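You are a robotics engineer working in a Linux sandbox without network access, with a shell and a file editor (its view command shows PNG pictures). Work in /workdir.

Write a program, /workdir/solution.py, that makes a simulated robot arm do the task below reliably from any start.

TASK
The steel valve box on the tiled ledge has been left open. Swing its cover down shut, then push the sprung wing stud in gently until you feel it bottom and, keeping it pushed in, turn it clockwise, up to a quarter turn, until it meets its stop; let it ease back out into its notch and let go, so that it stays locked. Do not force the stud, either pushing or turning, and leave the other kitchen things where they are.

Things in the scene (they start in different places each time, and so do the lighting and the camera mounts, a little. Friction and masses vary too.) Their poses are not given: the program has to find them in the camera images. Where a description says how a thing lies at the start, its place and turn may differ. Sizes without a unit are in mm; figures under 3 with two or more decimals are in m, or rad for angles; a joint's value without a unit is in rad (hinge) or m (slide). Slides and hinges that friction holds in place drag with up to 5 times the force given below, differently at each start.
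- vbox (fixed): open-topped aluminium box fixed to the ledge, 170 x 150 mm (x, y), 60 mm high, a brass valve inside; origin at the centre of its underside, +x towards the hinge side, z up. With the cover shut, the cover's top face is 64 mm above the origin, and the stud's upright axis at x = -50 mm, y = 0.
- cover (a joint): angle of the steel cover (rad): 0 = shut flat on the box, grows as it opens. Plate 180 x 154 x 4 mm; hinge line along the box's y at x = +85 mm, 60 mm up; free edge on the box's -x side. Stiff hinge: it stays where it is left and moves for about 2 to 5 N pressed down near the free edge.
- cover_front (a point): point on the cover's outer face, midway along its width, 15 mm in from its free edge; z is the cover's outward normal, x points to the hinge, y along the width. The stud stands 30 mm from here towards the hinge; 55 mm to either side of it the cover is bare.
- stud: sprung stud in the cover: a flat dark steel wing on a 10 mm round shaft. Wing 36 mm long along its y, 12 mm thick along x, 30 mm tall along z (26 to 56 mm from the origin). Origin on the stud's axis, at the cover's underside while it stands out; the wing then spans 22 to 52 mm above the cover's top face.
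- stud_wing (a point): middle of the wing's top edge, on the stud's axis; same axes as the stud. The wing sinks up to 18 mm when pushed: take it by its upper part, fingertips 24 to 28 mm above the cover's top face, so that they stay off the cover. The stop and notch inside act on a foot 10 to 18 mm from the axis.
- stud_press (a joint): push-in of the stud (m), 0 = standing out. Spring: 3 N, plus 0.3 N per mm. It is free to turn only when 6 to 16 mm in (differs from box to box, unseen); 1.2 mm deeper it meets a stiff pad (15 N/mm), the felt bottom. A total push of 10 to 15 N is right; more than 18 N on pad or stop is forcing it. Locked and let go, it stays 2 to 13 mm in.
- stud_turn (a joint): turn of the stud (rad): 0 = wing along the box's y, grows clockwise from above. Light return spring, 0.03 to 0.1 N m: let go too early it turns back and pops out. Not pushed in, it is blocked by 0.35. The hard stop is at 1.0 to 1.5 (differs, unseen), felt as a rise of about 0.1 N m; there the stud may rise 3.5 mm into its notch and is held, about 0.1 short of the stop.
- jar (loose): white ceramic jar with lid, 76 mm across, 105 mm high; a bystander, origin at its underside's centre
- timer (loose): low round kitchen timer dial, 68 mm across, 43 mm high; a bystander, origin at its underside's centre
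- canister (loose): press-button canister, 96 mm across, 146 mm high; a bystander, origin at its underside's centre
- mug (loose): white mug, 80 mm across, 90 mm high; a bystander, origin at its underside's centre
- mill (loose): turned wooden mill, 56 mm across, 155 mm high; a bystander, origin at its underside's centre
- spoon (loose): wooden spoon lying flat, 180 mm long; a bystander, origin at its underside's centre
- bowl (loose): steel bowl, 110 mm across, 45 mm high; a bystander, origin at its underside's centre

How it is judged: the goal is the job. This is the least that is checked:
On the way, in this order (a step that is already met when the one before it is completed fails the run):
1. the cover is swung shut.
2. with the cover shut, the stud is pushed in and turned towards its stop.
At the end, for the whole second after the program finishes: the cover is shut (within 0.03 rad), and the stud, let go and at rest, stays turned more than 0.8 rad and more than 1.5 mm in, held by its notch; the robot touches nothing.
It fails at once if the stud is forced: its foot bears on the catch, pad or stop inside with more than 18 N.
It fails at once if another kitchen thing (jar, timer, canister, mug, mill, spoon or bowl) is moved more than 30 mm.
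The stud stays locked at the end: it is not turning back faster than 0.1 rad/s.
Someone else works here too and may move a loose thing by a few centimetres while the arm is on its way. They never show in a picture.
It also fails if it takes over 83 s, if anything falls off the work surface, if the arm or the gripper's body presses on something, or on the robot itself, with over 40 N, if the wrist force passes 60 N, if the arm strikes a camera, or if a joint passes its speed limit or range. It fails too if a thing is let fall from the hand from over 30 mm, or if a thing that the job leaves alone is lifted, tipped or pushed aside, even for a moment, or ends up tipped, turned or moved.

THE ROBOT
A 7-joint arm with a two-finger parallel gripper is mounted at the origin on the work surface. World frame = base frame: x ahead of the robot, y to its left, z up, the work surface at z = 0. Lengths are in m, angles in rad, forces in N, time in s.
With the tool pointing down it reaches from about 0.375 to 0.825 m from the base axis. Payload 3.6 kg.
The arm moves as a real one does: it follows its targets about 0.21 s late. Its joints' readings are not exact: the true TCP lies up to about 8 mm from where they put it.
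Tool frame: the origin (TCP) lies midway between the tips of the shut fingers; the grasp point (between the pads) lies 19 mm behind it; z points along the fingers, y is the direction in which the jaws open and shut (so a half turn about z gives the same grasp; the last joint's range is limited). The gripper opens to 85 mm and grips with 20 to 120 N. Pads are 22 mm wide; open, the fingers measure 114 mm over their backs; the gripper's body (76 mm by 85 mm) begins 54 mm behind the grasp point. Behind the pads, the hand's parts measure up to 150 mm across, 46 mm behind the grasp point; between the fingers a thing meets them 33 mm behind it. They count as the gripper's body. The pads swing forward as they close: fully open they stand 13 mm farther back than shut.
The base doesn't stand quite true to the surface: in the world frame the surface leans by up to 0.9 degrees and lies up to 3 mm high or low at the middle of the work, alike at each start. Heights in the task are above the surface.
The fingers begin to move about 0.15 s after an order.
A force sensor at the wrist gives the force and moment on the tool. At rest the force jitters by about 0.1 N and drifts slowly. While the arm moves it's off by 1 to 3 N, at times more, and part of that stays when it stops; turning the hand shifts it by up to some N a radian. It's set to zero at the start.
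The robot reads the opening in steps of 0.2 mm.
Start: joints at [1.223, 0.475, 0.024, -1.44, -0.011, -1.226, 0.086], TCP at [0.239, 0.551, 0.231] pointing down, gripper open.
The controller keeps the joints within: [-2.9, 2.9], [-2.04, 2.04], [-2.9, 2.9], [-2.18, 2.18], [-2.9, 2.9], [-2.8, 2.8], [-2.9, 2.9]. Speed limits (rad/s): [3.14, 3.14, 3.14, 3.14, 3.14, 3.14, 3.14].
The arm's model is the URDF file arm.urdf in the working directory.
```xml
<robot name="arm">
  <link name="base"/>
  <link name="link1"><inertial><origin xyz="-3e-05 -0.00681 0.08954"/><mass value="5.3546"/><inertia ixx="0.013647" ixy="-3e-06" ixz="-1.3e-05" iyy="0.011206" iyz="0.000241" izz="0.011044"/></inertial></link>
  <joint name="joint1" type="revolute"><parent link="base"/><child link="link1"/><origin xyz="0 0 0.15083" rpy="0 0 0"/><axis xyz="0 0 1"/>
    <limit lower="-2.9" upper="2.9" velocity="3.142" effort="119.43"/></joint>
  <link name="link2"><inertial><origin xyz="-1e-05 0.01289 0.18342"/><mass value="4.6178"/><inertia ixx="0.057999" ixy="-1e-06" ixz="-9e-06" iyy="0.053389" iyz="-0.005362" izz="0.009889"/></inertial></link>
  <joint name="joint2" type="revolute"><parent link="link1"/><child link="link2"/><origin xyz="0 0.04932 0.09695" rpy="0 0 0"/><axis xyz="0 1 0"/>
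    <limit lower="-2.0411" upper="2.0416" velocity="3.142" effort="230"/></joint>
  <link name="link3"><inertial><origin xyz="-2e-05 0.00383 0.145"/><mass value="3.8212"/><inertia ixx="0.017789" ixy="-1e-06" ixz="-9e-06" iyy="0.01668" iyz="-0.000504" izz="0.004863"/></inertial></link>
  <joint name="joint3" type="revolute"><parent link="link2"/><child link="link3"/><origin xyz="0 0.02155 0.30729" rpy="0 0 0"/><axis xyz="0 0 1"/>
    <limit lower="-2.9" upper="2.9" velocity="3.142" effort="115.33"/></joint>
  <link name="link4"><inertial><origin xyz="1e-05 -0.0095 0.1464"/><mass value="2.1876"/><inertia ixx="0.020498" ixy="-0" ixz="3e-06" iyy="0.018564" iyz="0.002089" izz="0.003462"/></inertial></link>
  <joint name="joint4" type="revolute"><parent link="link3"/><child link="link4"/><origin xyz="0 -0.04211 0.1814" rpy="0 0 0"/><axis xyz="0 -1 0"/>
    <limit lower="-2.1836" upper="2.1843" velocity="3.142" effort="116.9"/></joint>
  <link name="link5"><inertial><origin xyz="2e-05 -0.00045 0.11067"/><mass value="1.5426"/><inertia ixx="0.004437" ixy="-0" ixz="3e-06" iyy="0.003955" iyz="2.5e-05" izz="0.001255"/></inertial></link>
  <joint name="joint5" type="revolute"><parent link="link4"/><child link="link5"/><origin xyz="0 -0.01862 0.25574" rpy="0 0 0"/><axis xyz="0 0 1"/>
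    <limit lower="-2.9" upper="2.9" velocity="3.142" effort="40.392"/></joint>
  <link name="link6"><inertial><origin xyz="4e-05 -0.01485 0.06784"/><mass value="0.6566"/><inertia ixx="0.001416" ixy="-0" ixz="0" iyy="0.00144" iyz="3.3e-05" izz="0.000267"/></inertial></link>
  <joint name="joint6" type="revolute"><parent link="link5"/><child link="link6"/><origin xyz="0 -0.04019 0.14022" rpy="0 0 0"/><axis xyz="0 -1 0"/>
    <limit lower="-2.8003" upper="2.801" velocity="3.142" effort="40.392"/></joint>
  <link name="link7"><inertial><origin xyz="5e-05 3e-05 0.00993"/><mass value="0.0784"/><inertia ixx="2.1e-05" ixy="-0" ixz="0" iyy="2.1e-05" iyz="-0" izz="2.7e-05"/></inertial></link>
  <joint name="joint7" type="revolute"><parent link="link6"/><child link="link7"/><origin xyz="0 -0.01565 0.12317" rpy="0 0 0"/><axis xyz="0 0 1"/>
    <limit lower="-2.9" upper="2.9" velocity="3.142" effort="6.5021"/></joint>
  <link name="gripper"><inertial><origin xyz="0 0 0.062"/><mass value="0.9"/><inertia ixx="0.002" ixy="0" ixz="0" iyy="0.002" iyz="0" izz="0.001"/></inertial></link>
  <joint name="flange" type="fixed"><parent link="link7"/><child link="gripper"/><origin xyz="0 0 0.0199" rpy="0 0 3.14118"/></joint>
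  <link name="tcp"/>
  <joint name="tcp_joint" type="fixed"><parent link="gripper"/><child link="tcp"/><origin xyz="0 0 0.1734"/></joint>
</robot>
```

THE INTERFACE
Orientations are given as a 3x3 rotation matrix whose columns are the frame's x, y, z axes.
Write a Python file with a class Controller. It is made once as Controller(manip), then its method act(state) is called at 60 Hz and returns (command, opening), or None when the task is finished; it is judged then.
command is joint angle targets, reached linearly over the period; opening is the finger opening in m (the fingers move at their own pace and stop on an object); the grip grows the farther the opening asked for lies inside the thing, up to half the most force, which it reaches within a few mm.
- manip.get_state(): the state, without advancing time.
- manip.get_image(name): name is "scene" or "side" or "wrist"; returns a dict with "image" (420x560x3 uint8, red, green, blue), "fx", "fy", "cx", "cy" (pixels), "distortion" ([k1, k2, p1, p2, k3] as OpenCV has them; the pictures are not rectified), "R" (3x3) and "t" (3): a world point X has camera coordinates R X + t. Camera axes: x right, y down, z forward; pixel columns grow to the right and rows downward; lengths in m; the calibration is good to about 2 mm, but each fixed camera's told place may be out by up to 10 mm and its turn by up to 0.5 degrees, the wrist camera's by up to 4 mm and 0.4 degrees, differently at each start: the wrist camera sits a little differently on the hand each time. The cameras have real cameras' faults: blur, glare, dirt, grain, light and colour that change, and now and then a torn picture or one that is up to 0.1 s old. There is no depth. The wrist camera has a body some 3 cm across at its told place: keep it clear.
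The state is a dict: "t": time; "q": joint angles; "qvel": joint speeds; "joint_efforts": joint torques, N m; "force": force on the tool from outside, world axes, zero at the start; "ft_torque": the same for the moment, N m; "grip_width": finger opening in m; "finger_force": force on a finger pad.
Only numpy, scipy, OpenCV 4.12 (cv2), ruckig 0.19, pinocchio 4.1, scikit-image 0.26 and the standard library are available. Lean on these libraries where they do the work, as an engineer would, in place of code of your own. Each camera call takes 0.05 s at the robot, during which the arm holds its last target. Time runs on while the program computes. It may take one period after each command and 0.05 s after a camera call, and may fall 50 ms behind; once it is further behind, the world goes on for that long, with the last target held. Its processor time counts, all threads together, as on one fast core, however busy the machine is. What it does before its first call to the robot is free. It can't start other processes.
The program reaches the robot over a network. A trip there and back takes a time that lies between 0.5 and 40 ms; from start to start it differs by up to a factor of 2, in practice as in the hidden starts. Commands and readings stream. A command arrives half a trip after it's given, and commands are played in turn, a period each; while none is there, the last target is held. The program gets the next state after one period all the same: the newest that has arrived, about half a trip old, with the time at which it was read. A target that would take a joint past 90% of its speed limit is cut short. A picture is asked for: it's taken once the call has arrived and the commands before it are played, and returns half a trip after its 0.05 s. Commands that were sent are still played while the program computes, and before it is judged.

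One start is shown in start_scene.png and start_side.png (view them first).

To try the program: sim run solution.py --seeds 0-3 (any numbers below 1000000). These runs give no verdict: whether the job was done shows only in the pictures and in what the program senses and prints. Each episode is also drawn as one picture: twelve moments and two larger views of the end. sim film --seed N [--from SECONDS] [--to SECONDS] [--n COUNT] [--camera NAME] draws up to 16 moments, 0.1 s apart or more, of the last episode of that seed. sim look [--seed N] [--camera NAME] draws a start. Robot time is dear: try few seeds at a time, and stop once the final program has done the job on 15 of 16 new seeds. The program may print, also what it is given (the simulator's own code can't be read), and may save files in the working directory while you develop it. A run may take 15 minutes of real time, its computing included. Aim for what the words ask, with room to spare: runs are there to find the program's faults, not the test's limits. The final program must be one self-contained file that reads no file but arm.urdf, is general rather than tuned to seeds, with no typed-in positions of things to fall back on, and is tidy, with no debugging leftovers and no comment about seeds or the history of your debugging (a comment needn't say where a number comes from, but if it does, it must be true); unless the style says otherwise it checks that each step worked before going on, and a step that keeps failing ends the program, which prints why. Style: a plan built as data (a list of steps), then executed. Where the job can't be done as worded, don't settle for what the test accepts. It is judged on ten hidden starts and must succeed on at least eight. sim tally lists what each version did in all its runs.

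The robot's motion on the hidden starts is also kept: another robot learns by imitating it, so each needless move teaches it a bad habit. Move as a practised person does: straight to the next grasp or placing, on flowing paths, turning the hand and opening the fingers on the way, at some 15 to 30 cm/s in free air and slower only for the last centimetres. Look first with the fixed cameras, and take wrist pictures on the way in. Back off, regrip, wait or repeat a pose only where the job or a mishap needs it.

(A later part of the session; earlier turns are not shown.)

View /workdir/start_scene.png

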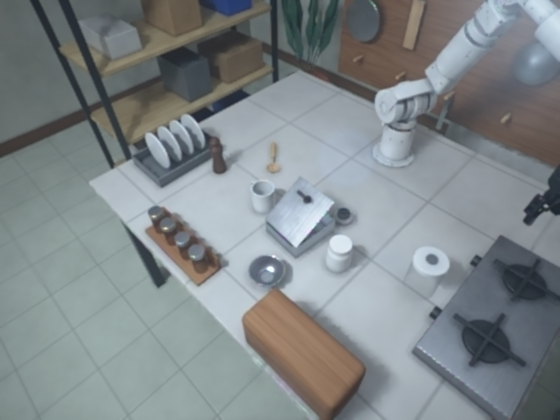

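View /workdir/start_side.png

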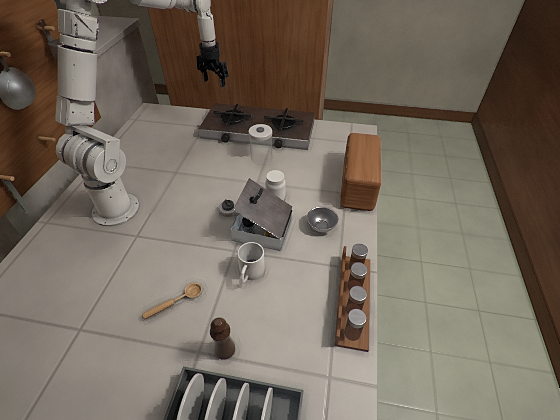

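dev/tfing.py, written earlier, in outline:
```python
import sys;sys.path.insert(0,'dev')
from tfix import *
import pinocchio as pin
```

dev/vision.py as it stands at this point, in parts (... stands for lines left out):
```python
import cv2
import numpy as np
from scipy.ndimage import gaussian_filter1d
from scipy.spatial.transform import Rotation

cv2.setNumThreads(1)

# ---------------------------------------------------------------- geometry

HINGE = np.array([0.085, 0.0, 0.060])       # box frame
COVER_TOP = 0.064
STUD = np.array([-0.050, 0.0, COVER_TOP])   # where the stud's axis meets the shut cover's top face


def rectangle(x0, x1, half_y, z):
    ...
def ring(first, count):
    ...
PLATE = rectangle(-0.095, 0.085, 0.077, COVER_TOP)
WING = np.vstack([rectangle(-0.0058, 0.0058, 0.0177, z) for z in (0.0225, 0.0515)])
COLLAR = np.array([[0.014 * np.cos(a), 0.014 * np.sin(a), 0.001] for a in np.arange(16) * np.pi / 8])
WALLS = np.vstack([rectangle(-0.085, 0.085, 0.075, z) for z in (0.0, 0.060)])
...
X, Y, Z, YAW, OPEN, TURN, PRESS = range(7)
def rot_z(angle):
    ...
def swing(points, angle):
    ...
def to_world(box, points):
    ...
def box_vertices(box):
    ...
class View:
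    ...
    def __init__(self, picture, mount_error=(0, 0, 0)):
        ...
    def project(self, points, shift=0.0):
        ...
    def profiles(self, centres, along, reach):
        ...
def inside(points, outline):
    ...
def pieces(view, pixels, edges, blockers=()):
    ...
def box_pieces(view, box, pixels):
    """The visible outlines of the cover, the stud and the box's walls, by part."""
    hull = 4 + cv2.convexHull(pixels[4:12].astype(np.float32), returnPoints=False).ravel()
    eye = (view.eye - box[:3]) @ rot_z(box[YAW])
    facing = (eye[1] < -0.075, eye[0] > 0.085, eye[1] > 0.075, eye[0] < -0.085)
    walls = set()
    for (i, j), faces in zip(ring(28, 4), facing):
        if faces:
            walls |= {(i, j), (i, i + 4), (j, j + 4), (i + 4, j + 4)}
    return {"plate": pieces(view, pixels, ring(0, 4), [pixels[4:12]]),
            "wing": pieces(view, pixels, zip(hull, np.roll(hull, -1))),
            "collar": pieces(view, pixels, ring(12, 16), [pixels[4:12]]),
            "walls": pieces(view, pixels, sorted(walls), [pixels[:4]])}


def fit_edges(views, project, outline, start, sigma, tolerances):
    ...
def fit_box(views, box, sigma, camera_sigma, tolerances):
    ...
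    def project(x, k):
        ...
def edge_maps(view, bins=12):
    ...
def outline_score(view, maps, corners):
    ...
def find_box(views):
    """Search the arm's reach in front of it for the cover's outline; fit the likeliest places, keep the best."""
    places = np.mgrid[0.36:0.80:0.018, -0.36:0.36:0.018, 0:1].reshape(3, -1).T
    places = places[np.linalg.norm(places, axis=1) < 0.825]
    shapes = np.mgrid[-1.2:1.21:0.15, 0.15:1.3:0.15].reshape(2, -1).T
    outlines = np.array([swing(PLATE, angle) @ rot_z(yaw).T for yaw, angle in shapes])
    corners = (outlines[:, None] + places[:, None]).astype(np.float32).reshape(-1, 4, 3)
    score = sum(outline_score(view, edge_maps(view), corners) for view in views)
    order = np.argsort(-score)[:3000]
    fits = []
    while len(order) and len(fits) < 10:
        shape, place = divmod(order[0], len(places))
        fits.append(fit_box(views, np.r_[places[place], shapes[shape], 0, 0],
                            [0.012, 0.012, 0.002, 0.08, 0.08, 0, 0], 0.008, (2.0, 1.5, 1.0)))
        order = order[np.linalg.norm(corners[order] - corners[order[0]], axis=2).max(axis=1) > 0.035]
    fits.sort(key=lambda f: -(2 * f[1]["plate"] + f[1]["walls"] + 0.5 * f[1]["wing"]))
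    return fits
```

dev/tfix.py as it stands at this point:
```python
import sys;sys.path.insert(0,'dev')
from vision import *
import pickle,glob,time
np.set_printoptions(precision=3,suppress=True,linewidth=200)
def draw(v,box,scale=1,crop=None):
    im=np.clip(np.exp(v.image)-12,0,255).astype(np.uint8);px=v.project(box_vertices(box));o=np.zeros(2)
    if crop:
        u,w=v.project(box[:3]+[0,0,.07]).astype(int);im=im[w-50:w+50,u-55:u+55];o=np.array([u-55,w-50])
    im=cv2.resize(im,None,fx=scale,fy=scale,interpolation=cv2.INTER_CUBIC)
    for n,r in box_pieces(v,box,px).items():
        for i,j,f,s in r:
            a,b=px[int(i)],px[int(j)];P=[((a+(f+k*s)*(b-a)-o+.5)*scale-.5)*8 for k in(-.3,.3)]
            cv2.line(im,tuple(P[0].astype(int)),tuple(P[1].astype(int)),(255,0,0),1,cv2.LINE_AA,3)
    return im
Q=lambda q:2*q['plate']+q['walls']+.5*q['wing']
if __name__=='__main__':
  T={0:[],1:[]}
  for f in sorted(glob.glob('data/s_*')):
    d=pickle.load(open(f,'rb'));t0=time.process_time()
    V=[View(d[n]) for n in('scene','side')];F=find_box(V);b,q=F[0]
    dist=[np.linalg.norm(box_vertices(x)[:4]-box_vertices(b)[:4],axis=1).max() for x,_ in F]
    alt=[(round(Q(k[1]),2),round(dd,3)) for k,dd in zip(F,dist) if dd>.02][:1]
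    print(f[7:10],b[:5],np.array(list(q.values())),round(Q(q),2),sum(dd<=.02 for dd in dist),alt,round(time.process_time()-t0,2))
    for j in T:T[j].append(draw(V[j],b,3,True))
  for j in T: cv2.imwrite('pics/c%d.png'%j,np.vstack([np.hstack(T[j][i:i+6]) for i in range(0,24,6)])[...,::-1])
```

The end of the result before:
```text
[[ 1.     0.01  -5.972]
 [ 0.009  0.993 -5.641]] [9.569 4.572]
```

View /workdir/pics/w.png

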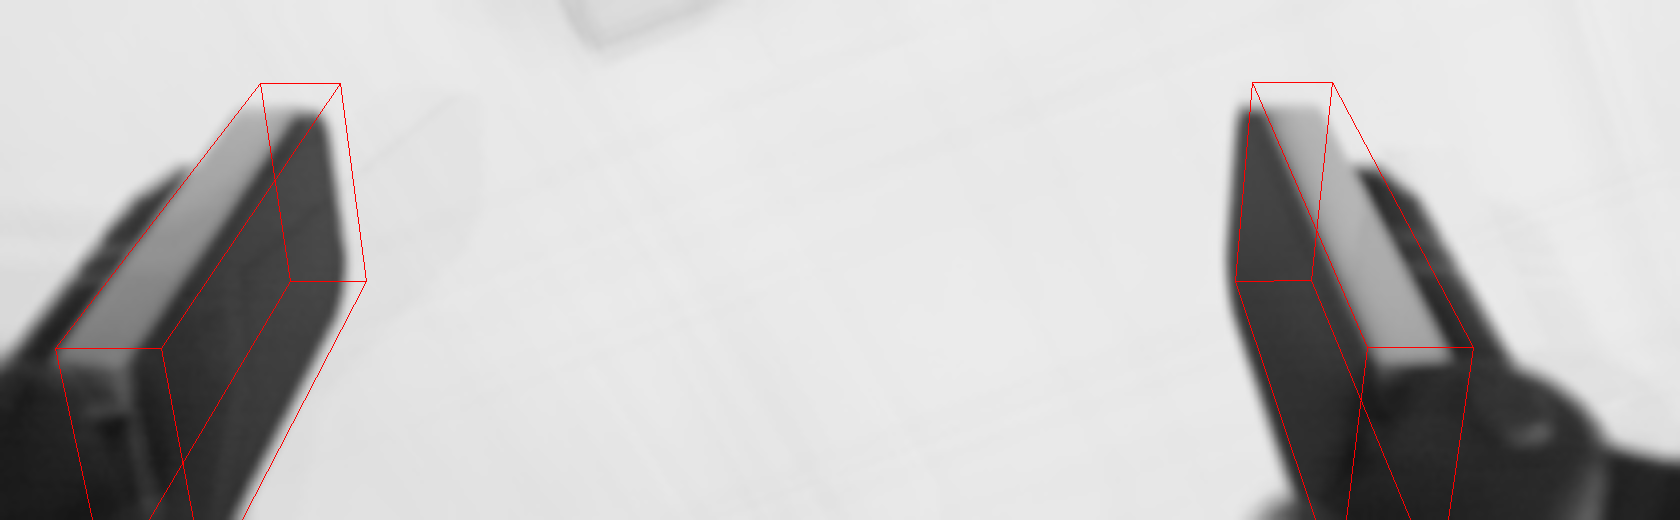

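```bash
cd /workdir; cat >> dev/vision.py <<'E'


def find_mount_error(view, tcp, axes, opening):
    """How far the wrist camera sits off its told place (camera axes), from the fully open pads in its picture."""
    inner, outer = opening / 2, opening / 2 + 0.0075
    pad = np.array([[0.011, outer, -0.030], [0.011, outer, -0.013], [0.011, inner, -0.013],
                    [-0.011, inner, -0.013], [-0.011, inner, -0.045]])
    corners = np.vstack([pad, pad * [1, -1, 1]]) @ axes.T + tcp
    edges = [(first + i, first + i + 1) for first in (0, 5) for i in range(4)]
    error, quality = fit_edges([view], lambda x, k: view.project(corners, x),
                               lambda x, k, pixels: {"pads": pieces(view, pixels, edges)},
                               np.zeros(3), np.full(3, 0.003), (3.0, 2.0, 1.5))
    return error, quality["pads"]


def hand_outlines(view, tcp, axes, opening):
    """Outlines that cover the fingers and their links in a wrist picture."""
    half = opening / 2
    finger = np.array([[x, half + y, z] for x in (-0.014, 0.014) for y in (-0.003, 0.017) for z in (0.002, -0.05)])
    links = np.array([[x, y, z] for x in (-0.018, 0.018) for y, z in
                      ((half - 0.003, -0.04), (half + 0.04, -0.04), (0.075, -0.075), (0, -0.075))])
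    return [view.project(part * [1, side, 1] @ axes.T + tcp) for part in (finger, links) for side in (1, -1)]
E
cat > dev/twr.py <<'E'
import sys;sys.path.insert(0,'dev')
from tfing import *
E=[]
for f in sorted(glob.glob('data/s_*')):
    d=pickle.load(open(f,'rb'));e,q=find_mount_error(View(d['wrist']),*fk(d['state2']['q']),d['state2']['grip_width']);E.append(e);print((e*1000).round(1),round(q,2),end=' | ')
print('\n',np.mean(E,0)*1000,np.std(E,0)*1000)
for n,f in enumerate(sorted(glob.glob('data/p1_*'))):
    d=pickle.load(open(f,'rb'));P=d['pics']
    b0=find_box([View(p) for p in P[:2]])[0][0];print('fixed',b0[:3]*1000,b0[3:5])
    e,q=find_mount_error(View(P[2]),*fk(P[2]['state']['q']),.0854);print(e*1000,q)
    T=[];b=b0
    for p in P[5:]:
        t0=time.process_time()
        v=View(p,e);v.hidden=hand_outlines(v,*fk(p['state']['q']),p['state']['grip_width'])
        if p['tag'] in('go','hover','near'): b,q=fit_box([v],b0,[.008,.008,.004,.03,.04,0,0],0,(5,3,2,1.5))
        else:
            b=b.copy();b[OPEN]=0
            if p['tag']=='stop': b[Z]=fk(p['state']['q'])[0][2]-.064;print('touch',b[Z]*1000)
            b,q=fit_box([v],b,[.004,.004,.002,.02,0,0,0],0,(4,2.5,1.5))
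        print(p['tag'].ljust(6),(b[:3]*1000).round(1),b[3:5],(to_world(b,STUD)*1000).round(1),np.array(list(q.values())),round(time.process_time()-t0,3))
        im=draw(v,b)
        for h in v.hidden: cv2.polylines(im,[cv2.convexHull(h.astype(np.int32))],True,(0,255,0))
        T.append(im)
    cv2.imwrite('pics/p1_%d.png'%n,np.vstack([np.hstack(T[i:i+3]) for i in(0,3)])[...,::-1])
E
OMP_NUM_THREADS=1 python3 dev/twr.py
```

View /workdir/pics/p1_2.png

```text
[ 0.5  2.  -0.8] 0.79 | [-3.4  1.3 -0.7] 0.79 | [-0.3  0.1 -2.1] 0.77 | [-0.2  2.9  1.4] 0.81 | [ 0.  -2.8  0.5] 0.76 | [-0.9 -0.9  1.9] 0.73 | [-1.7  0.5 -1.1] 0.78 | [ 0.3  0.7 -2.5] 0.78 | [-2.1  0.6 -0.4] 0.82 | [ 0.9  0.4 -0.8] 0.81 | [-3.1  1.2  1.3] 0.76 | [0.4 1.7 1.1] 0.79 | [ 1.6 -0.2 -2. ] 0.77 | [-0.9 -0.9 -2.9] 0.77 | [ 0.3  1.7 -0.2] 0.78 | [-4.  -0.6 -3.1] 0.79 | [-1.5 -2.4 -3.3] 0.81 | [-1.2  1.8 -1.6] 0.78 | [-0.3  2.3 -1.7] 0.78 | [-2.8  0.3  0. ] 0.76 | [-0.5 -0.3 -2.1] 0.77 | [-0.7 -0.7 -1.4] 0.76 | [-0.2  1.3  1.1] 0.79 | [-0.2  1.  -3.4] 0.78 | 
 [-0.828  0.464 -0.949] [1.376 1.377 1.57 ]
fixed [553.864 -85.9    -0.345] [0.156 0.417]
[-0.347 -0.1   -2.066] 0.7632145131323809
go     [554.7 -80.5   0.7] [0.162 0.38 ] [505.3 -88.6  64.7] [0.555 0.602 0.231 0.   ] 0.046
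hover  [555.3 -83.6   2.9] [0.163 0.385] [505.9 -91.7  66.9] [0.818 0.799 0.792 0.   ] 0.041
near   [552.8 -84.2  -2.2] [0.168 0.416] [503.5 -92.5  61.8] [0.951 0.771 0.802 0.   ] 0.039
touch 1.482544972011779
stop   [553.3 -83.2  -0.5] [0.165 0.   ] [504.  -91.5  63.5] [0.758 0.767 0.75  0.   ] 0.029
up     [553.4 -83.7  -1.8] [0.165 0.   ] [504.1 -91.9  62.2] [0.88  0.733 0.861 0.   ] 0.033
over   [553.1 -84.2  -1. ] [0.156 0.   ] [503.7 -92.   63. ] [0.844 0.844 0.892 0.   ] 0.036
high   [553.  -83.2  -0.8] [0.158 0.   ] [503.6 -91.1  63.2] [0.814 0.813 0.857 0.   ] 0.035
fixed [580.385 -44.44    0.035] [-0.28   0.436]
[-0.179  2.938  1.482] 0.8119108419077142
go     [580.1 -53.9   2.3] [-0.255  0.42 ] [531.8 -41.3  66.3] [0.55  0.637 0.572 0.401] 0.061
hover  [581.4 -53.2   5.1] [-0.268  0.421] [533.2 -40.   69.1] [0.692 0.661 0.961 0.   ] 0.055
near   [578.2 -52.2  -0.2] [-0.264  0.452] [529.9 -39.2  63.8] [0.807 0.775 0.959 0.   ] 0.053
touch 2.177878662224575
stop   [578.6 -51.2   1.6] [-0.261  0.   ] [530.3 -38.3  65.6] [0.894 0.86  0.964 0.   ] 0.041
up     [578.8 -51.6   0.7] [-0.265  0.   ] [530.6 -38.5  64.7] [0.841 0.61  0.938 0.   ] 0.043
over   [578.5 -51.    0.7] [-0.266  0.   ] [530.2 -37.8  64.7] [0.73  0.777 0.899 0.783] 0.049
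high   [578.7 -50.9   0.9] [-0.264  0.   ] [530.4 -37.8  64.9] [0.837 0.721 0.909 0.697] 0.052
fixed [582.55  -91.41    0.203] [-0.393  0.67 ]
[ 0.502  2.073 -0.753] 0.7868891982449083
go     [594.7 -85.   -6.2] [-0.378  0.663] [548.2 -66.6  57.8] [0.719 0.536 0.432 0.   ] 0.053
hover  [593.4 -81.9   1. ] [-0.363  0.693] [546.7 -64.1  65. ] [0.734 0.751 0.738 0.   ] 0.054
near   [593.1 -82.2  -1.2] [-0.368  0.696] [546.5 -64.2  62.8] [0.581 0.721 0.562 0.   ] 0.05
touch 1.8961278539128823
stop   [592.7 -81.2  -0.3] [-0.364  0.   ] [546.  -63.4  63.7] [0.764 0.817 0.579 0.   ] 0.039
up     [592.4 -81.6  -1.2] [-0.368  0.   ] [545.7 -63.6  62.8] [0.751 0.821 0.824 0.   ] 0.04
over   [591.7 -80.8  -0.7] [-0.368  0.   ] [545.1 -62.8  63.3] [0.713 0.638 0.915 0.   ] 0.047
high   [591.1 -80.5  -0.5] [-0.374  0.   ] [544.6 -62.2  63.5] [0.772 0.553 0.832 0.   ] 0.04
fixed [596.908 160.693  -0.472] [0.059 0.487]
[-3.401  1.398 -0.587] 0.7826658698067036
go     [598.4 163.2  -2.3] [0.077 0.479] [548.5 159.4  61.7] [0.71  0.454 0.714 0.   ] 0.047
hover  [598.2 166.8   2.6] [0.077 0.468] [548.3 162.9  66.6] [0.835 0.743 0.954 0.   ] 0.043
near   [597.7 167.4   2.3] [0.085 0.474] [547.8 163.2  66.3] [0.694 0.676 0.842 0.   ] 0.042
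touch 3.834399479550582
stop   [598.  167.9   2.8] [0.08 0.  ] [548.2 163.9  66.8] [0.779 0.8   0.928 0.   ] 0.032
up     [597.9 167.3   1.7] [0.078 0.   ] [548.1 163.4  65.7] [0.851 0.705 0.949 0.   ] 0.034
over   [597.5 168.2   2.1] [0.075 0.   ] [547.6 164.4  66.1] [0.918 0.638 0.896 0.   ] 0.037
high   [597.5 168.1   2.2] [0.076 0.   ] [547.6 164.3  66.2] [0.927 0.718 0.907 0.   ] 0.04
```

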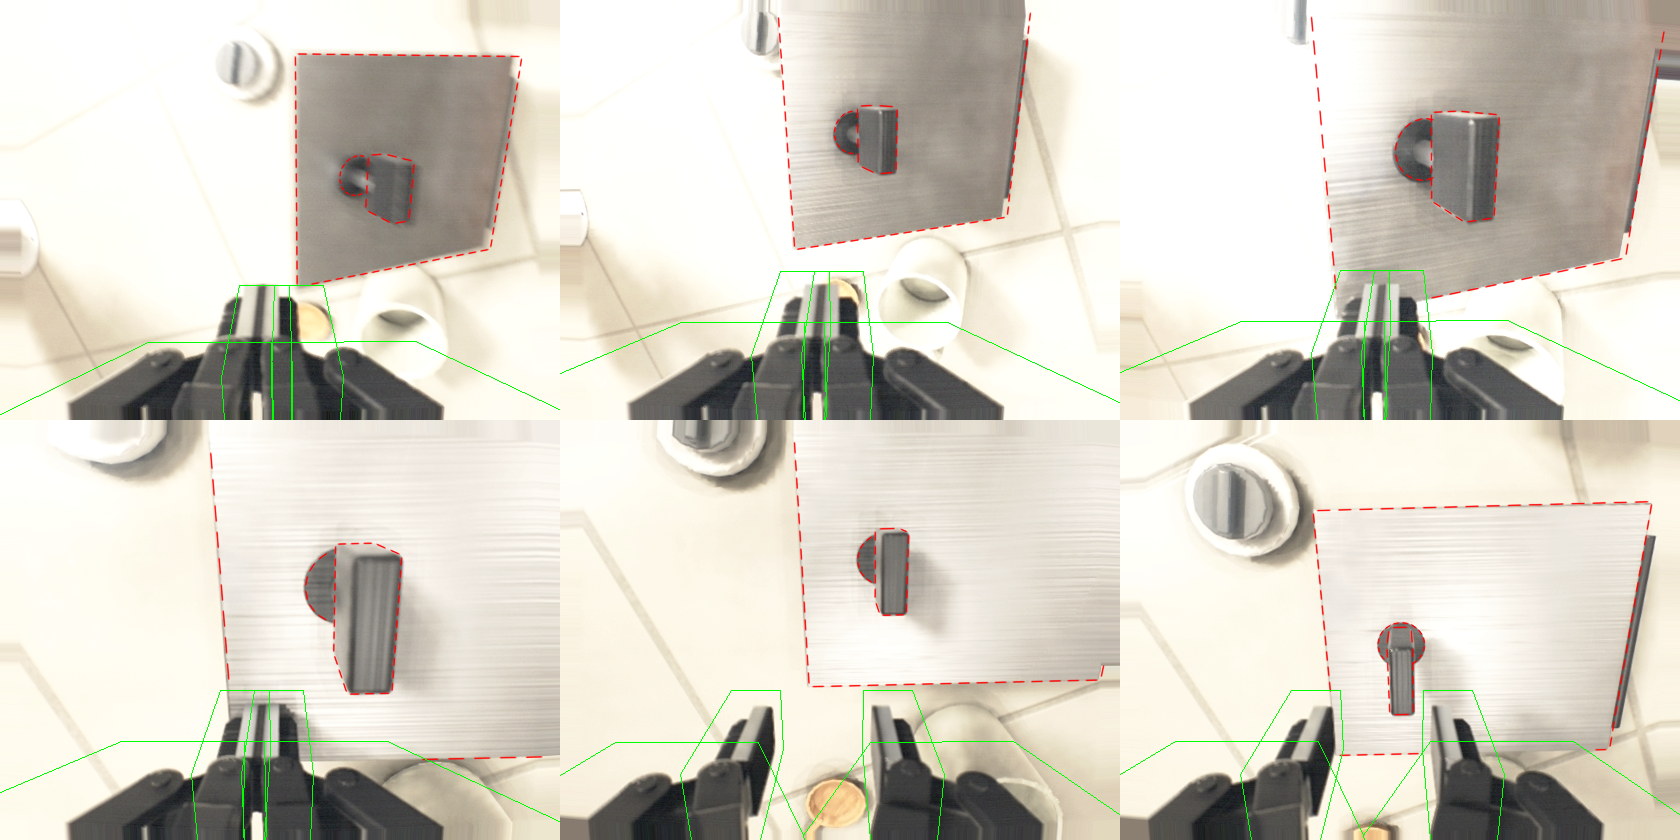

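```bash
cd /workdir; cat > dev/rod.py <<'E'
import sys;sys.path.insert(0,'dev')
from tfing import *
for n,f in enumerate(sorted(glob.glob('data/p1_*'))):
    d=pickle.load(open(f,'rb'));P=d['pics']
    b0=find_box([View(p) for p in P[:2]])[0][0]
    e,q=find_mount_error(View(P[2]),*fk(P[2]['state']['q']),.0854)
    for p in (P[6],P[-2],P[-1]):
        v=View(p,e);v.hidden=hand_outlines(v,*fk(p['state']['q']),p['state']['grip_width'])
        v.hidden.append(v.project(to_world(b0,rectangle(.065,.11,.1,.062))))
        b=b0.copy();b[OPEN]*=p['tag']=='hover'
        b,q=fit_box([v],b,[.008,.008,.004,.03,.03*(b[OPEN]>0),0,0],0,(5,3,2,1.5))
        xs=np.arange(.078,.1,.0005);G=np.array([[[x,y,.062] for x in xs] for y in np.linspace(-.04,.04,20)])
        pr=cv2.remap(v.image,v.project(to_world(b,G)).astype(np.float32),None,1).mean((0,2));g=np.gradient(pr)
        print(p['tag'],b[2].round(4),xs[g.argmin()].round(4),xs[g.argmax()].round(4))
E
python3 dev/rod.py
```

```text
hover -0.0011 0.086 0.09
over 0.0005 0.085 0.0905
high 0.0003 0.085 0.0905
hover -0.0006 0.0875 0.092
over 0.0027 0.0845 0.09
high 0.0015 0.0855 0.091
hover -0.0014 0.0865 0.09
over 0.0018 0.084 0.089
high 0.0014 0.084 0.0895
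hover 0.001 0.09 0.0915
over 0.0032 0.085 0.0905
high 0.0029 0.085 0.091
```

```bash
cd /workdir; python3 - <<'E'
v=open('dev/vision.py').read()
body=v[v.index('# ---------------------------------------------------------------- geometry'):]
body=body.replace('''pieces(view, pixels, ring(0, 4), [pixels[4:12]]),''','''pieces(view, pixels, [(2, 3), (3, 0), (0, 1)], [pixels[4:12]]),''')
body=body.replace('''"""The visible outlines of the cover, the stud and the box's walls, by part."""''','''"""The visible outlines by part. The plate's hinge edge is left out: the hinge pin beside it misleads."""''')
body=body.replace('''    fits.sort(key=lambda f: -(2 * f[1]["plate"] + f[1]["walls"] + 0.5 * f[1]["wing"]))
    return fits''','''    return max(fits, key=lambda fit: 2 * fit[1]["plate"] + fit[1]["walls"] + 0.5 * fit[1]["wing"])''')
head='''"""Shut the valve box's cover, then push its wing stud in, turn it to its stop and leave it locked.

The box is found by fitting a wire model to edges in the two fixed cameras and refined with the wrist
camera on the way in. The cover's seat and the stud's bottom, stop and notch are found by feel.
The job itself is the list PLAN at the end of the file.
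"""
from collections import deque, namedtuple

import cv2
import numpy as np
import pinocchio as pin
from ruckig import InputParameter, Ruckig, Trajectory
from scipy.interpolate import BSpline
from scipy.ndimage import gaussian_filter1d

cv2.setNumThreads(1)

'''
tail='''

# ---------------------------------------------------------------- arm

DT = 1 / 60
JOINT_LIMITS = np.array([2.9, 2.04, 2.9, 2.18, 2.9, 2.8, 2.9]) - 0.03
ARM_STIFFNESS = 9500.0      # N/m, up and down
TOOL_DOWN = np.array([[0, 1, 0], [1, 0, 0], [0, 0, -1.0]])      # jaws along x, camera on the +y side

# A hand pose is a vector: TCP position, direction of the jaws about z, lean of the hand along the jaws.
TILT = 4


class StepFailed(Exception):
    pass


def require(condition, reason):
    if not condition:
        raise StepFailed(reason)


def timed(start, legs, acceleration):
    """Jerk-limited values, one per period, from rest through legs of (end, top speed, speed at the end)."""
    motion, part, clock = InputParameter(1), Trajectory(1), 0.0
    motion.current_position = [start]
    motion.max_acceleration, motion.max_jerk = [acceleration], [8 * acceleration]
    for end, top_speed, end_speed in legs:
        motion.target_position, motion.max_velocity = [end], [top_speed]
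        motion.target_velocity = [np.copysign(end_speed, end - motion.current_position[0])]
        Ruckig(1).calculate(motion, part)
        while clock + DT < part.duration:
            clock += DT
            yield part.at_time(clock)[0][0]
        clock -= part.duration
        motion.current_position, motion.current_velocity = motion.target_position, motion.target_velocity
    yield legs[-1][0]


class Path:
    """A smooth curve of hand poses that rounds the corners of its control polygon, read by length."""

    def __init__(self, corners):
        knots = np.r_[0, 0, np.linspace(0, 1, len(corners) - 1), 1, 1]
        self.poses = BSpline(knots, np.array(corners), 2)(np.linspace(0, 1, 1500))
        steps = np.linalg.norm(np.diff(self.poses, axis=0) * [1, 1, 1, 0.08, 0.08], axis=1)
        self.marks = np.r_[0, np.cumsum(steps)]
        self.length = self.marks[-1]

    def at(self, mark):
        return np.array([np.interp(mark, self.marks, column) for column in self.poses.T])

    def mark_nearest(self, pose):
        return self.marks[np.argmin(np.linalg.norm(self.poses[:, :3] - pose[:3], axis=1))]


class Arm:
    """Kinematics, the newest readings and the newest command."""

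    def __init__(self):
        self.model = pin.buildModelFromUrdf("arm.urdf")
        self.data = self.model.createData()
        self.frame = self.model.getFrameId("tcp")
        self.recent = deque(maxlen=30)      # wrenches: force and the moment about the tool's axis
        self.zero = np.zeros(4)
        self.state = self.actual = self.q = self.pose = self.opening = None

    def tool(self, q):
        pin.framesForwardKinematics(self.model, self.data, np.asarray(q))
        placement = self.data.oMf[self.frame]
        return placement.translation.copy(), placement.rotation.copy()

    def read(self, state):
        self.state = state
        tcp, axes = self.tool(state["q"])
        self.actual = np.r_[tcp, np.arctan2(axes[1, 1], axes[0, 1]), 0]
        if self.q is None:
            self.q, self.pose, self.opening = np.array(state["q"]), self.actual.copy(), 0.085
        self.actual[YAW] = self.pose[YAW] + (self.actual[YAW] - self.pose[YAW] + np.pi) % (2 * np.pi) - np.pi
        self.recent.append(np.r_[state["force"], -axes[:, 2] @ state["ft_torque"]])

    def wrench(self, count=2):
        return np.mean(list(self.recent)[-count:], axis=0) - self.zero

    def earlier_wrench(self):
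        """The wrench of a quarter to half a second ago."""
        return np.median(list(self.recent)[:15], axis=0) - self.zero

    def tare(self):
        self.zero = self.zero + self.wrench(8)

    def command(self, pose=None):
        """Joint targets for a hand pose (the last one by default). Joint 3 keeps its angle."""
        if pose is not None:
            wanted = rot_z(pose[YAW]) @ pin.exp3(np.array([0, pose[TILT], 0])) @ TOOL_DOWN
            q, free = self.q.copy(), [0, 1, 3, 4, 5, 6]
            for _ in range(3):
                tcp, axes = self.tool(q)
                error = np.r_[pose[:3] - tcp, pin.log3(wanted @ axes.T)]
                jacobian = pin.computeFrameJacobian(self.model, self.data, q, self.frame, pin.LOCAL_WORLD_ALIGNED)
                q[free] += np.linalg.solve(jacobian[:, free], error)
            require(np.all(np.abs(q) < JOINT_LIMITS) and np.abs(q - self.q).max() < 0.08, "pose out of reach")
            self.q, self.pose = q, np.array(pose)
        return self.q.copy(), self.opening

    def hold(self, seconds, until=lambda: False):
        for _ in range(round(seconds / DT)):
            if until():
                return
            yield self.command()

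    def comply(self, axis=None, value=None):
        """Command one coordinate, and give way sideways so that the hand centres itself on what it holds."""
        pose, side = self.pose.copy(), self.wrench()[:2]
        pose[:2] += 0.00025 * DT * (side - np.clip(side, -1.0, 1.0))
        if axis is not None:
            pose[axis] = value
        return self.command(pose)

    def feel(self, axis, legs, acceleration, felt):
        """Move one coordinate through the legs, stopping early when felt() is true. Returns whether it did."""
        for value in timed(self.pose[axis], legs, acceleration):
            yield self.comply(axis, value)
            if felt():
                return True
        return False


# ---------------------------------------------------------------- the job

PUSH_SPOT = np.array([-0.070, -0.055, COVER_TOP])   # bare cover beside the stud, in view of the wrist camera
GRASP_HEIGHT = 0.027        # fingertips above the cover
CLEAR_HEIGHT = 0.075
WING_OPENING = 0.036
PUSH_FORCE = 12.0
PAD_STIFFNESS = 15000.0
NOTCH_RISE = 0.0047         # from the pad up to the notch's seat


def spring_force(depth):
    return 3.0 + 300.0 * depth


class Job:
    """The actions (generators of commands) and checks that the plan is made of."""

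    def __init__(self, manip, arm):
        self.manip, self.arm = manip, arm
        self.box = None
        self.mount_error = np.zeros(3)
        self.attempt = 0            # how often the current step has failed
        self.cover_height = None    # TCP height with the fingertips on the shut cover
        self.rest_height = None     # TCP height when holding the stud standing out
        self.pad_height = None      # TCP height at which the stud meets its pad

    def wrist_fit(self, guesses, sigma):
        """Take a wrist picture and fit the box to it; None if no guess leads to a good fit."""
        view = View(self.manip.get_image("wrist"), self.mount_error)
        state = self.manip.get_state()
        view.hidden = hand_outlines(view, *self.arm.tool(state["q"]), state["grip_width"])
        fits = [fit_box([view], guess, sigma, 0, (5.0, 2.5, 1.5)) for guess in guesses]
        box, quality = max(fits, key=lambda fit: fit[1]["wing"] + fit[1]["plate"])
        good = quality["wing"] > 0.35 and quality["wing"] + max(quality["plate"], quality["collar"]) > 0.9
        return box if good else None

    def look_closely(self, guesses, sigma):
        for _ in range(4):
            box = self.wrist_fit(guesses, sigma)
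            if box is not None:
                self.box = box
                return
            yield from self.arm.hold(0.1)
        raise StepFailed("the wrist camera does not make out the stud")

    def on_cover(self, angle, standoff=0.0):
        """Hand pose for pushing the cover at this angle, leaning half as far as the cover does."""
        tilt = max(angle, 0) / 2
        tip = swing(PUSH_SPOT, angle) + standoff * np.array([np.sin(tilt), 0, np.cos(tilt)])
        return np.r_[to_world(self.box, tip), self.box[YAW], tilt]

    def at_stud(self, height, beside=0.0):
        """Hand pose with the jaws across the wing, at a height above the shut cover."""
        place = to_world(self.box, STUD + [0, beside, 0])
        return np.r_[place[:2], self.cover_height + height, self.box[YAW] - self.box[TURN], 0]

    def travel(self, corners, speed, opening=None):
        """Move freely along a rounded path; the fingers take the opening once the hand has got going."""
        path = Path([self.arm.pose, *corners])
        for mark in timed(0, [(path.length, speed, 0)], 0.5):
            if opening is not None and mark > 0.004:
                self.arm.opening = opening
            yield self.arm.command(path.at(mark))
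            require(mark < 0.03 or np.linalg.norm(self.arm.wrench(4)[:3]) < 20, "the hand met something on its way")

    def look(self):
        views = [View(self.manip.get_image(name)) for name in ("scene", "side")]
        wrist = View(self.manip.get_image("wrist"))
        error, quality = find_mount_error(wrist, *self.arm.tool(self.arm.state["q"]), self.arm.state["grip_width"])
        if quality > 0.5:
            self.mount_error = error
        self.box, quality = find_box(views)
        yield self.arm.command()
        require(quality["plate"] > 0.55 and quality["walls"] > 0.35, "the box is not to be seen")

    def shut_cover(self):
        """One stroke: over to the cover, onto its face and round the hinge until it seats."""
        arm, angle = self.arm, max(self.box[OPEN], 0.25)
        above = self.on_cover(angle, 0.11)
        lead = above + (arm.pose - above) * min(0.5, 0.2 / np.linalg.norm((arm.pose - above)[:3]))
        arc = [self.on_cover(a) for a in np.linspace(angle + 0.05, -0.12, 14)]
        path = Path([arm.pose, lead, above, self.on_cover(angle + 0.05, 0.03), *arc])
        glance, touch, low, landing = (path.mark_nearest(pose) for pose in (
            self.on_cover(angle, 0.06), self.on_cover(angle), self.on_cover(0.2), self.on_cover(0.05)))
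        legs = [(glance, 0.28, 0.07), (touch, 0.08, 0.06), (landing, 0.09, 0.009), (path.length, 0.009, 0)]
        arm.opening = 0.0
        shift, wanted_shift, pictures = np.zeros(5), np.zeros(5), 2
        for mark in timed(0, legs, 0.4):
            shift += np.clip(0.1 * (wanted_shift - shift), -0.0007, 0.0007)
            yield arm.command(path.at(mark) + shift)
            if mark > glance and pictures:
                pictures -= 1
                box = self.wrist_fit([self.box], [0.008, 0.008, 0.003, 0.03, 0.03, 0, 0])
                if box is not None:
                    planned, self.box, pictures = self.on_cover(angle / 2), box, 0
                    wanted_shift = self.on_cover(angle / 2) - planned
            force = arm.wrench()[:3]
            if mark > low and force[2] > max(arm.earlier_wrench()[2] + 6, 28 if self.attempt else 0):
                self.cover_height = arm.actual[Z]
                return
            require(np.linalg.norm(force) < (42 if mark > glance else 20), "the hand met too much resistance")
        raise StepFailed("the cover's seat was not felt")

    def check_cover(self):
        """The seat must have been felt where the rim is, and the cover must look flat."""
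        expected = self.box[Z] + COVER_TOP
        require(abs(self.cover_height - expected) < 0.012, "the cover stopped at the wrong height")
        guess = np.r_[self.box[:2], self.cover_height - COVER_TOP - 0.001, self.box[YAW], 0, 0, 0]
        spread = 0.006
        yield from self.look_closely([guess], [spread, spread, 0.0015, 0.02, 0.01, 0, 0])

    def take_wing(self):
        """Rise off the cover, opening the fingers, slide in astride the wing and pinch it."""
        arm, height = self.arm, GRASP_HEIGHT - self.box[PRESS]
        goal = self.at_stud(height)
        if arm.actual[Z] < self.cover_height + 0.01:
            lifted = arm.pose + [0, 0, 0.02, 0, 0]
            corners = [lifted, self.at_stud(height, PUSH_SPOT[1]), self.at_stud(height, -0.03), goal]
        else:
            corners = [self.at_stud(CLEAR_HEIGHT), self.at_stud(CLEAR_HEIGHT - 0.015), goal]
        yield from self.travel(corners, 0.12, WING_OPENING)
        yield from arm.hold(1.0, lambda: np.linalg.norm(arm.actual[:3] - goal[:3]) < 0.0015)
        arm.opening = 0.004
        yield from arm.hold(0.6, lambda: arm.state["grip_width"] < 0.02)
        arm.tare()
        for _ in range(18):
            yield arm.comply()
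        self.rest_height = arm.actual[Z] + self.box[PRESS]

    def check_grip(self):
        width = self.arm.state["grip_width"]
        require(0.008 < width < 0.016, f"the fingers closed to {1000 * width:.1f} mm, not on the wing")

    def push_stud(self):
        """Push in until the force steps up at the pad, then set the push to PUSH_FORCE."""
        arm, top = self.arm, self.rest_height

        def depth():
            return top - arm.actual[Z]

        def bottomed():
            push = arm.wrench()[2]
            return push > PUSH_FORCE or (depth() > 0.006 and push > arm.earlier_wrench()[2] + 2.5)

        legs = [(top - 0.0055, 0.012, 0.004)] * int(self.box[PRESS] == 0) + [(top - 0.021, 0.004, 0)]
        require((yield from arm.feel(Z, legs, 0.08, bottomed)), "the stud's bottom was not felt")
        push = arm.wrench()[2]
        self.pad_height = arm.actual[Z] + (push - spring_force(depth())) / PAD_STIFFNESS
        extra = PUSH_FORCE - spring_force(depth())
        yield arm.comply(Z, self.pad_height - extra / PAD_STIFFNESS - PUSH_FORCE / ARM_STIFFNESS)
        for tick in range(30):
            trim = 0.0004 * DT * (arm.wrench()[2] - PUSH_FORCE) * (tick > 10)
            yield arm.comply(Z, arm.pose[Z] + trim)

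    def check_bottom(self):
        depth, push = self.rest_height - self.pad_height, self.arm.wrench(6)[2]
        require(depth > 0.0055, f"the stud stopped only {1000 * depth:.1f} mm in")
        require(9 < push < 16, f"the push settled at {push:.1f} N")

    def turn_stud(self):
        """Turn briskly over the range that is always free, then slowly until the moment steps up."""
        arm, home = self.arm, self.box[YAW]

        def stopped():
            moment = arm.wrench()[3]
            return moment > 0.2 or (home - arm.actual[YAW] > 0.15 and moment > arm.earlier_wrench()[3] + 0.05)

        legs = [(home - 0.92, 0.6, 0.1)] * int(self.box[TURN] < 0.6) + [(home - 1.65, 0.1, 0)]
        felt = yield from arm.feel(YAW, legs, 2.0, stopped)
        self.box[TURN] = home - arm.actual[YAW]
        yield arm.comply(YAW, arm.actual[YAW])
        for _ in range(20):
            yield arm.comply()
        require(felt, "the stud's stop was not felt")

    def check_stop(self):
        require(self.box[TURN] > 0.9, f"the stud was blocked after {self.box[TURN]:.2f} rad")

    def ease_out(self):
        """Let the spring lift the stud until the notch takes the load off the fingers."""
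        arm = self.arm
        yield from arm.feel(Z, [(self.pad_height + NOTCH_RISE + 0.0005, 0.004, 0)], 0.08,
                            lambda: arm.wrench()[2] < 1.0)
        yield arm.comply(Z, min(arm.pose[Z], arm.actual[Z] + 0.0002))
        for _ in range(20):
            yield arm.comply()
        self.box[PRESS] = self.rest_height - arm.actual[Z]

    def check_notch(self):
        rise = self.arm.actual[Z] - self.pad_height
        require(rise > 0.003, f"the stud rose only {1000 * rise:.1f} mm: it is not in its notch")

    def let_go(self):
        arm = self.arm
        arm.opening = 0.044
        yield from arm.hold(1.0, lambda: arm.state["grip_width"] > 0.018)
        goal = np.r_[arm.pose[:2], self.cover_height + CLEAR_HEIGHT, arm.pose[3:]]
        yield from self.travel([(arm.pose + goal) / 2, goal], 0.15)
        yield from arm.hold(1.0, lambda: abs(arm.actual[Z] - goal[Z]) < 0.001)

    def look_at_stud(self):
        guesses = [np.r_[self.box[:TURN], turn, press] for turn, press in
                   ((self.box[TURN] - 0.08, self.box[PRESS]), (0, 0))]
        yield from self.look_closely(guesses, [0.002, 0.002, 0.002, 0.01, 0.01, 0.12, 0.002])

    def check_locked(self):
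        yield from self.look_at_stud()
        require(self.box[TURN] > 0.8, f"the stud turned back to {self.box[TURN]:.2f} rad")


Step = namedtuple("Step", "name action check")

PLAN = [
    Step("find the box", Job.look, None),
    Step("swing the cover shut", Job.shut_cover, Job.check_cover),
    Step("take the wing", Job.take_wing, Job.check_grip),
    Step("push the stud in", Job.push_stud, Job.check_bottom),
    Step("turn it to its stop", Job.turn_stud, Job.check_stop),
    Step("ease it into its notch", Job.ease_out, Job.check_notch),
    Step("let go", Job.let_go, Job.check_locked),
]


class Controller:
    def __init__(self, manip):
        self.arm = Arm()
        self.job = Job(manip, self.arm)
        self.commands = self.execute(PLAN)

    def execute(self, plan):
        for step in plan:
            self.step = step.name
            try:
                yield from step.action(self.job)
                if step.check:
                    yield from step.check(self.job) or ()
            except StepFailed as failure:
                print(f"{step.name}: {failure}")
                return
        print("done")

    def act(self, state):
        self.arm.read(state)
        return next(self.commands, None)
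'''
open('solution.py','w').write(head+body+tail)
E
cat > dev/logtail.py <<'E'


import pickle, os, time
np.set_printoptions(precision=4,suppress=True,linewidth=200)
_C=Controller
_fit=fit_box
FITS=[]
def fit_box(views,*a):
    t=time.process_time();r=_fit(views,*a)
    if len(views)==1: FITS.append((r[0].copy(),r[1],time.process_time()-t))
    return r
class _M:
    def __init__(s,m,c): s.m=m;s.c=c
    def get_state(s): return s.m.get_state()
    def get_image(s,n):
        p=s.m.get_image(n);s.c.pics.append(dict(p,name=n,tag=s.c.step,state=s.m.get_state(),nfit=len(FITS)));return p
class Controller(_C):
    def __init__(s,m):
        s.pics=[];s.log=[];s.step='';super().__init__(_M(m,s))
    def act(s,st):
        r=super().act(st);a=s.arm
        s.log.append(dict(st,cmd=a.pose.copy(),x=a.actual.copy(),w=a.wrench(1),tag=s.step,qc=a.q.copy(),open=a.opening))
        if r is None:
            j=s.job;name='data/%s_%d.pkl'%(RUN,int(time.time()*10)%10**6)
            info={k:v for k,v in vars(j).items() if k not in('manip','arm')}
            pickle.dump(dict(log=s.log,pics=s.pics,fits=FITS,info=info),open(name,'wb'));print(name)
            for b,q,t in FITS: print('  fit',b,np.array(list(q.values())).round(2),round(t,3))
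        return r
E
cat > dev/go.sh <<'E'
#!/bin/bash
# usage: go.sh tag seeds [extra.py]
cd /workdir; (cat solution.py; echo "RUN='$1'"; cat dev/logtail.py $3) > dev/run_$1.py; sim run dev/run_$1.py --seeds $2
E
chmod +x dev/go.sh
sed -i 's/from vision import \*/sys.path.insert(0,".");from solution import */; s/F=find_box(V);b,q=F\[0\]/F=[find_box(V)];b,q=F[0]/' dev/tfix.py; OMP_NUM_THREADS=1 python3 dev/tfix.py; dev/go.sh a 0-1
```

```text
000 [ 0.577 -0.08  -0.    -0.403  0.77 ] [0.766 0.517 0.    0.571] 2.36 1 [] 1.46
001 [ 0.596  0.16  -0.     0.052  0.477] [0.675 0.612 0.    0.568] 2.22 1 [] 0.88
002 [ 0.555 -0.086 -0.     0.149  0.408] [0.821 0.896 0.    0.72 ] 2.81 1 [] 0.9
003 [ 0.579 -0.045 -0.    -0.273  0.446] [0.746 0.881 0.    0.572] 2.5 1 [] 0.95
004 [ 0.553  0.114  0.    -0.117  0.82 ] [0.896 0.61  0.    0.534] 2.63 1 [] 0.81
005 [ 0.546  0.097 -0.    -0.103  0.573] [0.802 0.704 0.    0.725] 2.68 1 [] 0.84
006 [ 0.5    0.018  0.    -0.632  0.684] [0.836 0.744 0.    0.686] 2.73 1 [] 0.85
007 [ 0.582  0.089  0.    -0.072  0.449] [0.811 0.767 0.    0.619] 2.62 1 [] 0.88
008 [ 0.528  0.139 -0.     0.574  0.688] [0.793 0.828 0.    0.61 ] 2.61 1 [] 0.77
009 [ 0.535 -0.161 -0.    -0.335  0.782] [0.706 0.574 0.    0.581] 2.28 1 [] 0.81
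010 [ 0.62  -0.056  0.    -0.471  0.544] [0.795 0.631 0.    0.583] 2.49 1 [] 0.82
011 [ 0.51  -0.083  0.    -0.349  0.788] [0.821 0.536 0.    0.589] 2.5 1 [] 0.85
012 [ 0.491  0.119  0.    -0.137  0.845] [0.875 0.652 0.    0.511] 2.59 1 [] 0.9
013 [ 0.596 -0.037 -0.    -0.056  0.593] [0.931 0.811 0.    0.573] 2.84 1 [] 0.85
014 [ 0.564  0.032 -0.     0.06   0.449] [0.896 0.861 0.    0.736] 2.96 1 [] 0.82
015 [ 0.515 -0.013 -0.    -0.614  0.494] [0.772 0.814 0.    0.681] 2.63 1 [] 0.69
016 [ 0.608 -0.112 -0.    -0.059  0.559] [0.824 0.618 0.    0.59 ] 2.55 1 [] 0.8
017 [ 0.468  0.124 -0.001  0.44   0.682] [0.683 0.765 0.    0.577] 2.33 1 [] 0.86
018 [ 0.507  0.084 -0.     0.087  0.682] [0.792 0.794 0.    0.673] 2.65 1 [] 0.82
019 [ 0.593  0.067  0.    -0.004  0.561] [0.803 0.722 0.    0.59 ] 2.56 1 [] 0.87
020 [ 0.58   0.053 -0.     0.335  0.786] [0.796 0.774 0.    0.641] 2.62 1 [] 0.81
021 [ 0.607 -0.02  -0.    -0.515  0.591] [0.883 0.794 0.    0.623] 2.79 1 [] 0.84
022 [ 0.526 -0.163 -0.    -0.393  0.743] [0.868 0.731 0.    0.627] 2.73 1 [] 0.74
023 [ 0.515 -0.068 -0.    -0.386  0.672] [0.88  0.884 0.    0.735] 2.94 1 [] 0.75
seed 0: ran (13.37 s, 0.33 s of it while the program computed)
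  peaks (forces smoothed over 0.04 s; joint_speed as a share of its limit): {'wrist_N': 20.39, 'joint_speed': 0.21}
  printed:
    turn it to its stop: pose out of reach
    data/a_183531.pkl
      fit [ 0.5895 -0.0805 -0.0056 -0.3741  0.7192  0.      0.    ] [0.74 0.68 0.56 0.  ] 0.026
      fit [ 0.5921 -0.0809 -0.0006 -0.3679  0.0087  0.      0.    ] [0.75 0.73 0.92 0.  ] 0.043
seed 1: ran (19.22 s, 0.38 s of it while the program computed)
  peaks (forces smoothed over 0.04 s; joint_speed as a share of its limit): {'wrist_N': 24.37, 'joint_speed': 0.26}
  printed:
    ease it into its notch: the stud rose only 1.3 mm: it is not in its notch
    data/a_183734.pkl
      fit [ 0.5979  0.1658 -0.0013  0.0715  0.4705  0.      0.    ] [0.78 0.74 0.89 0.  ] 0.038
      fit [0.5979 0.1676 0.002  0.0778 0.0037 0.     0.    ] [0.85 0.79 0.93 0.  ] 0.026
seed 0 drawn, picture: /workdir/pics/film_30_0.png
seed 1 drawn, picture: /workdir/pics/film_30_1.png
2 run
```

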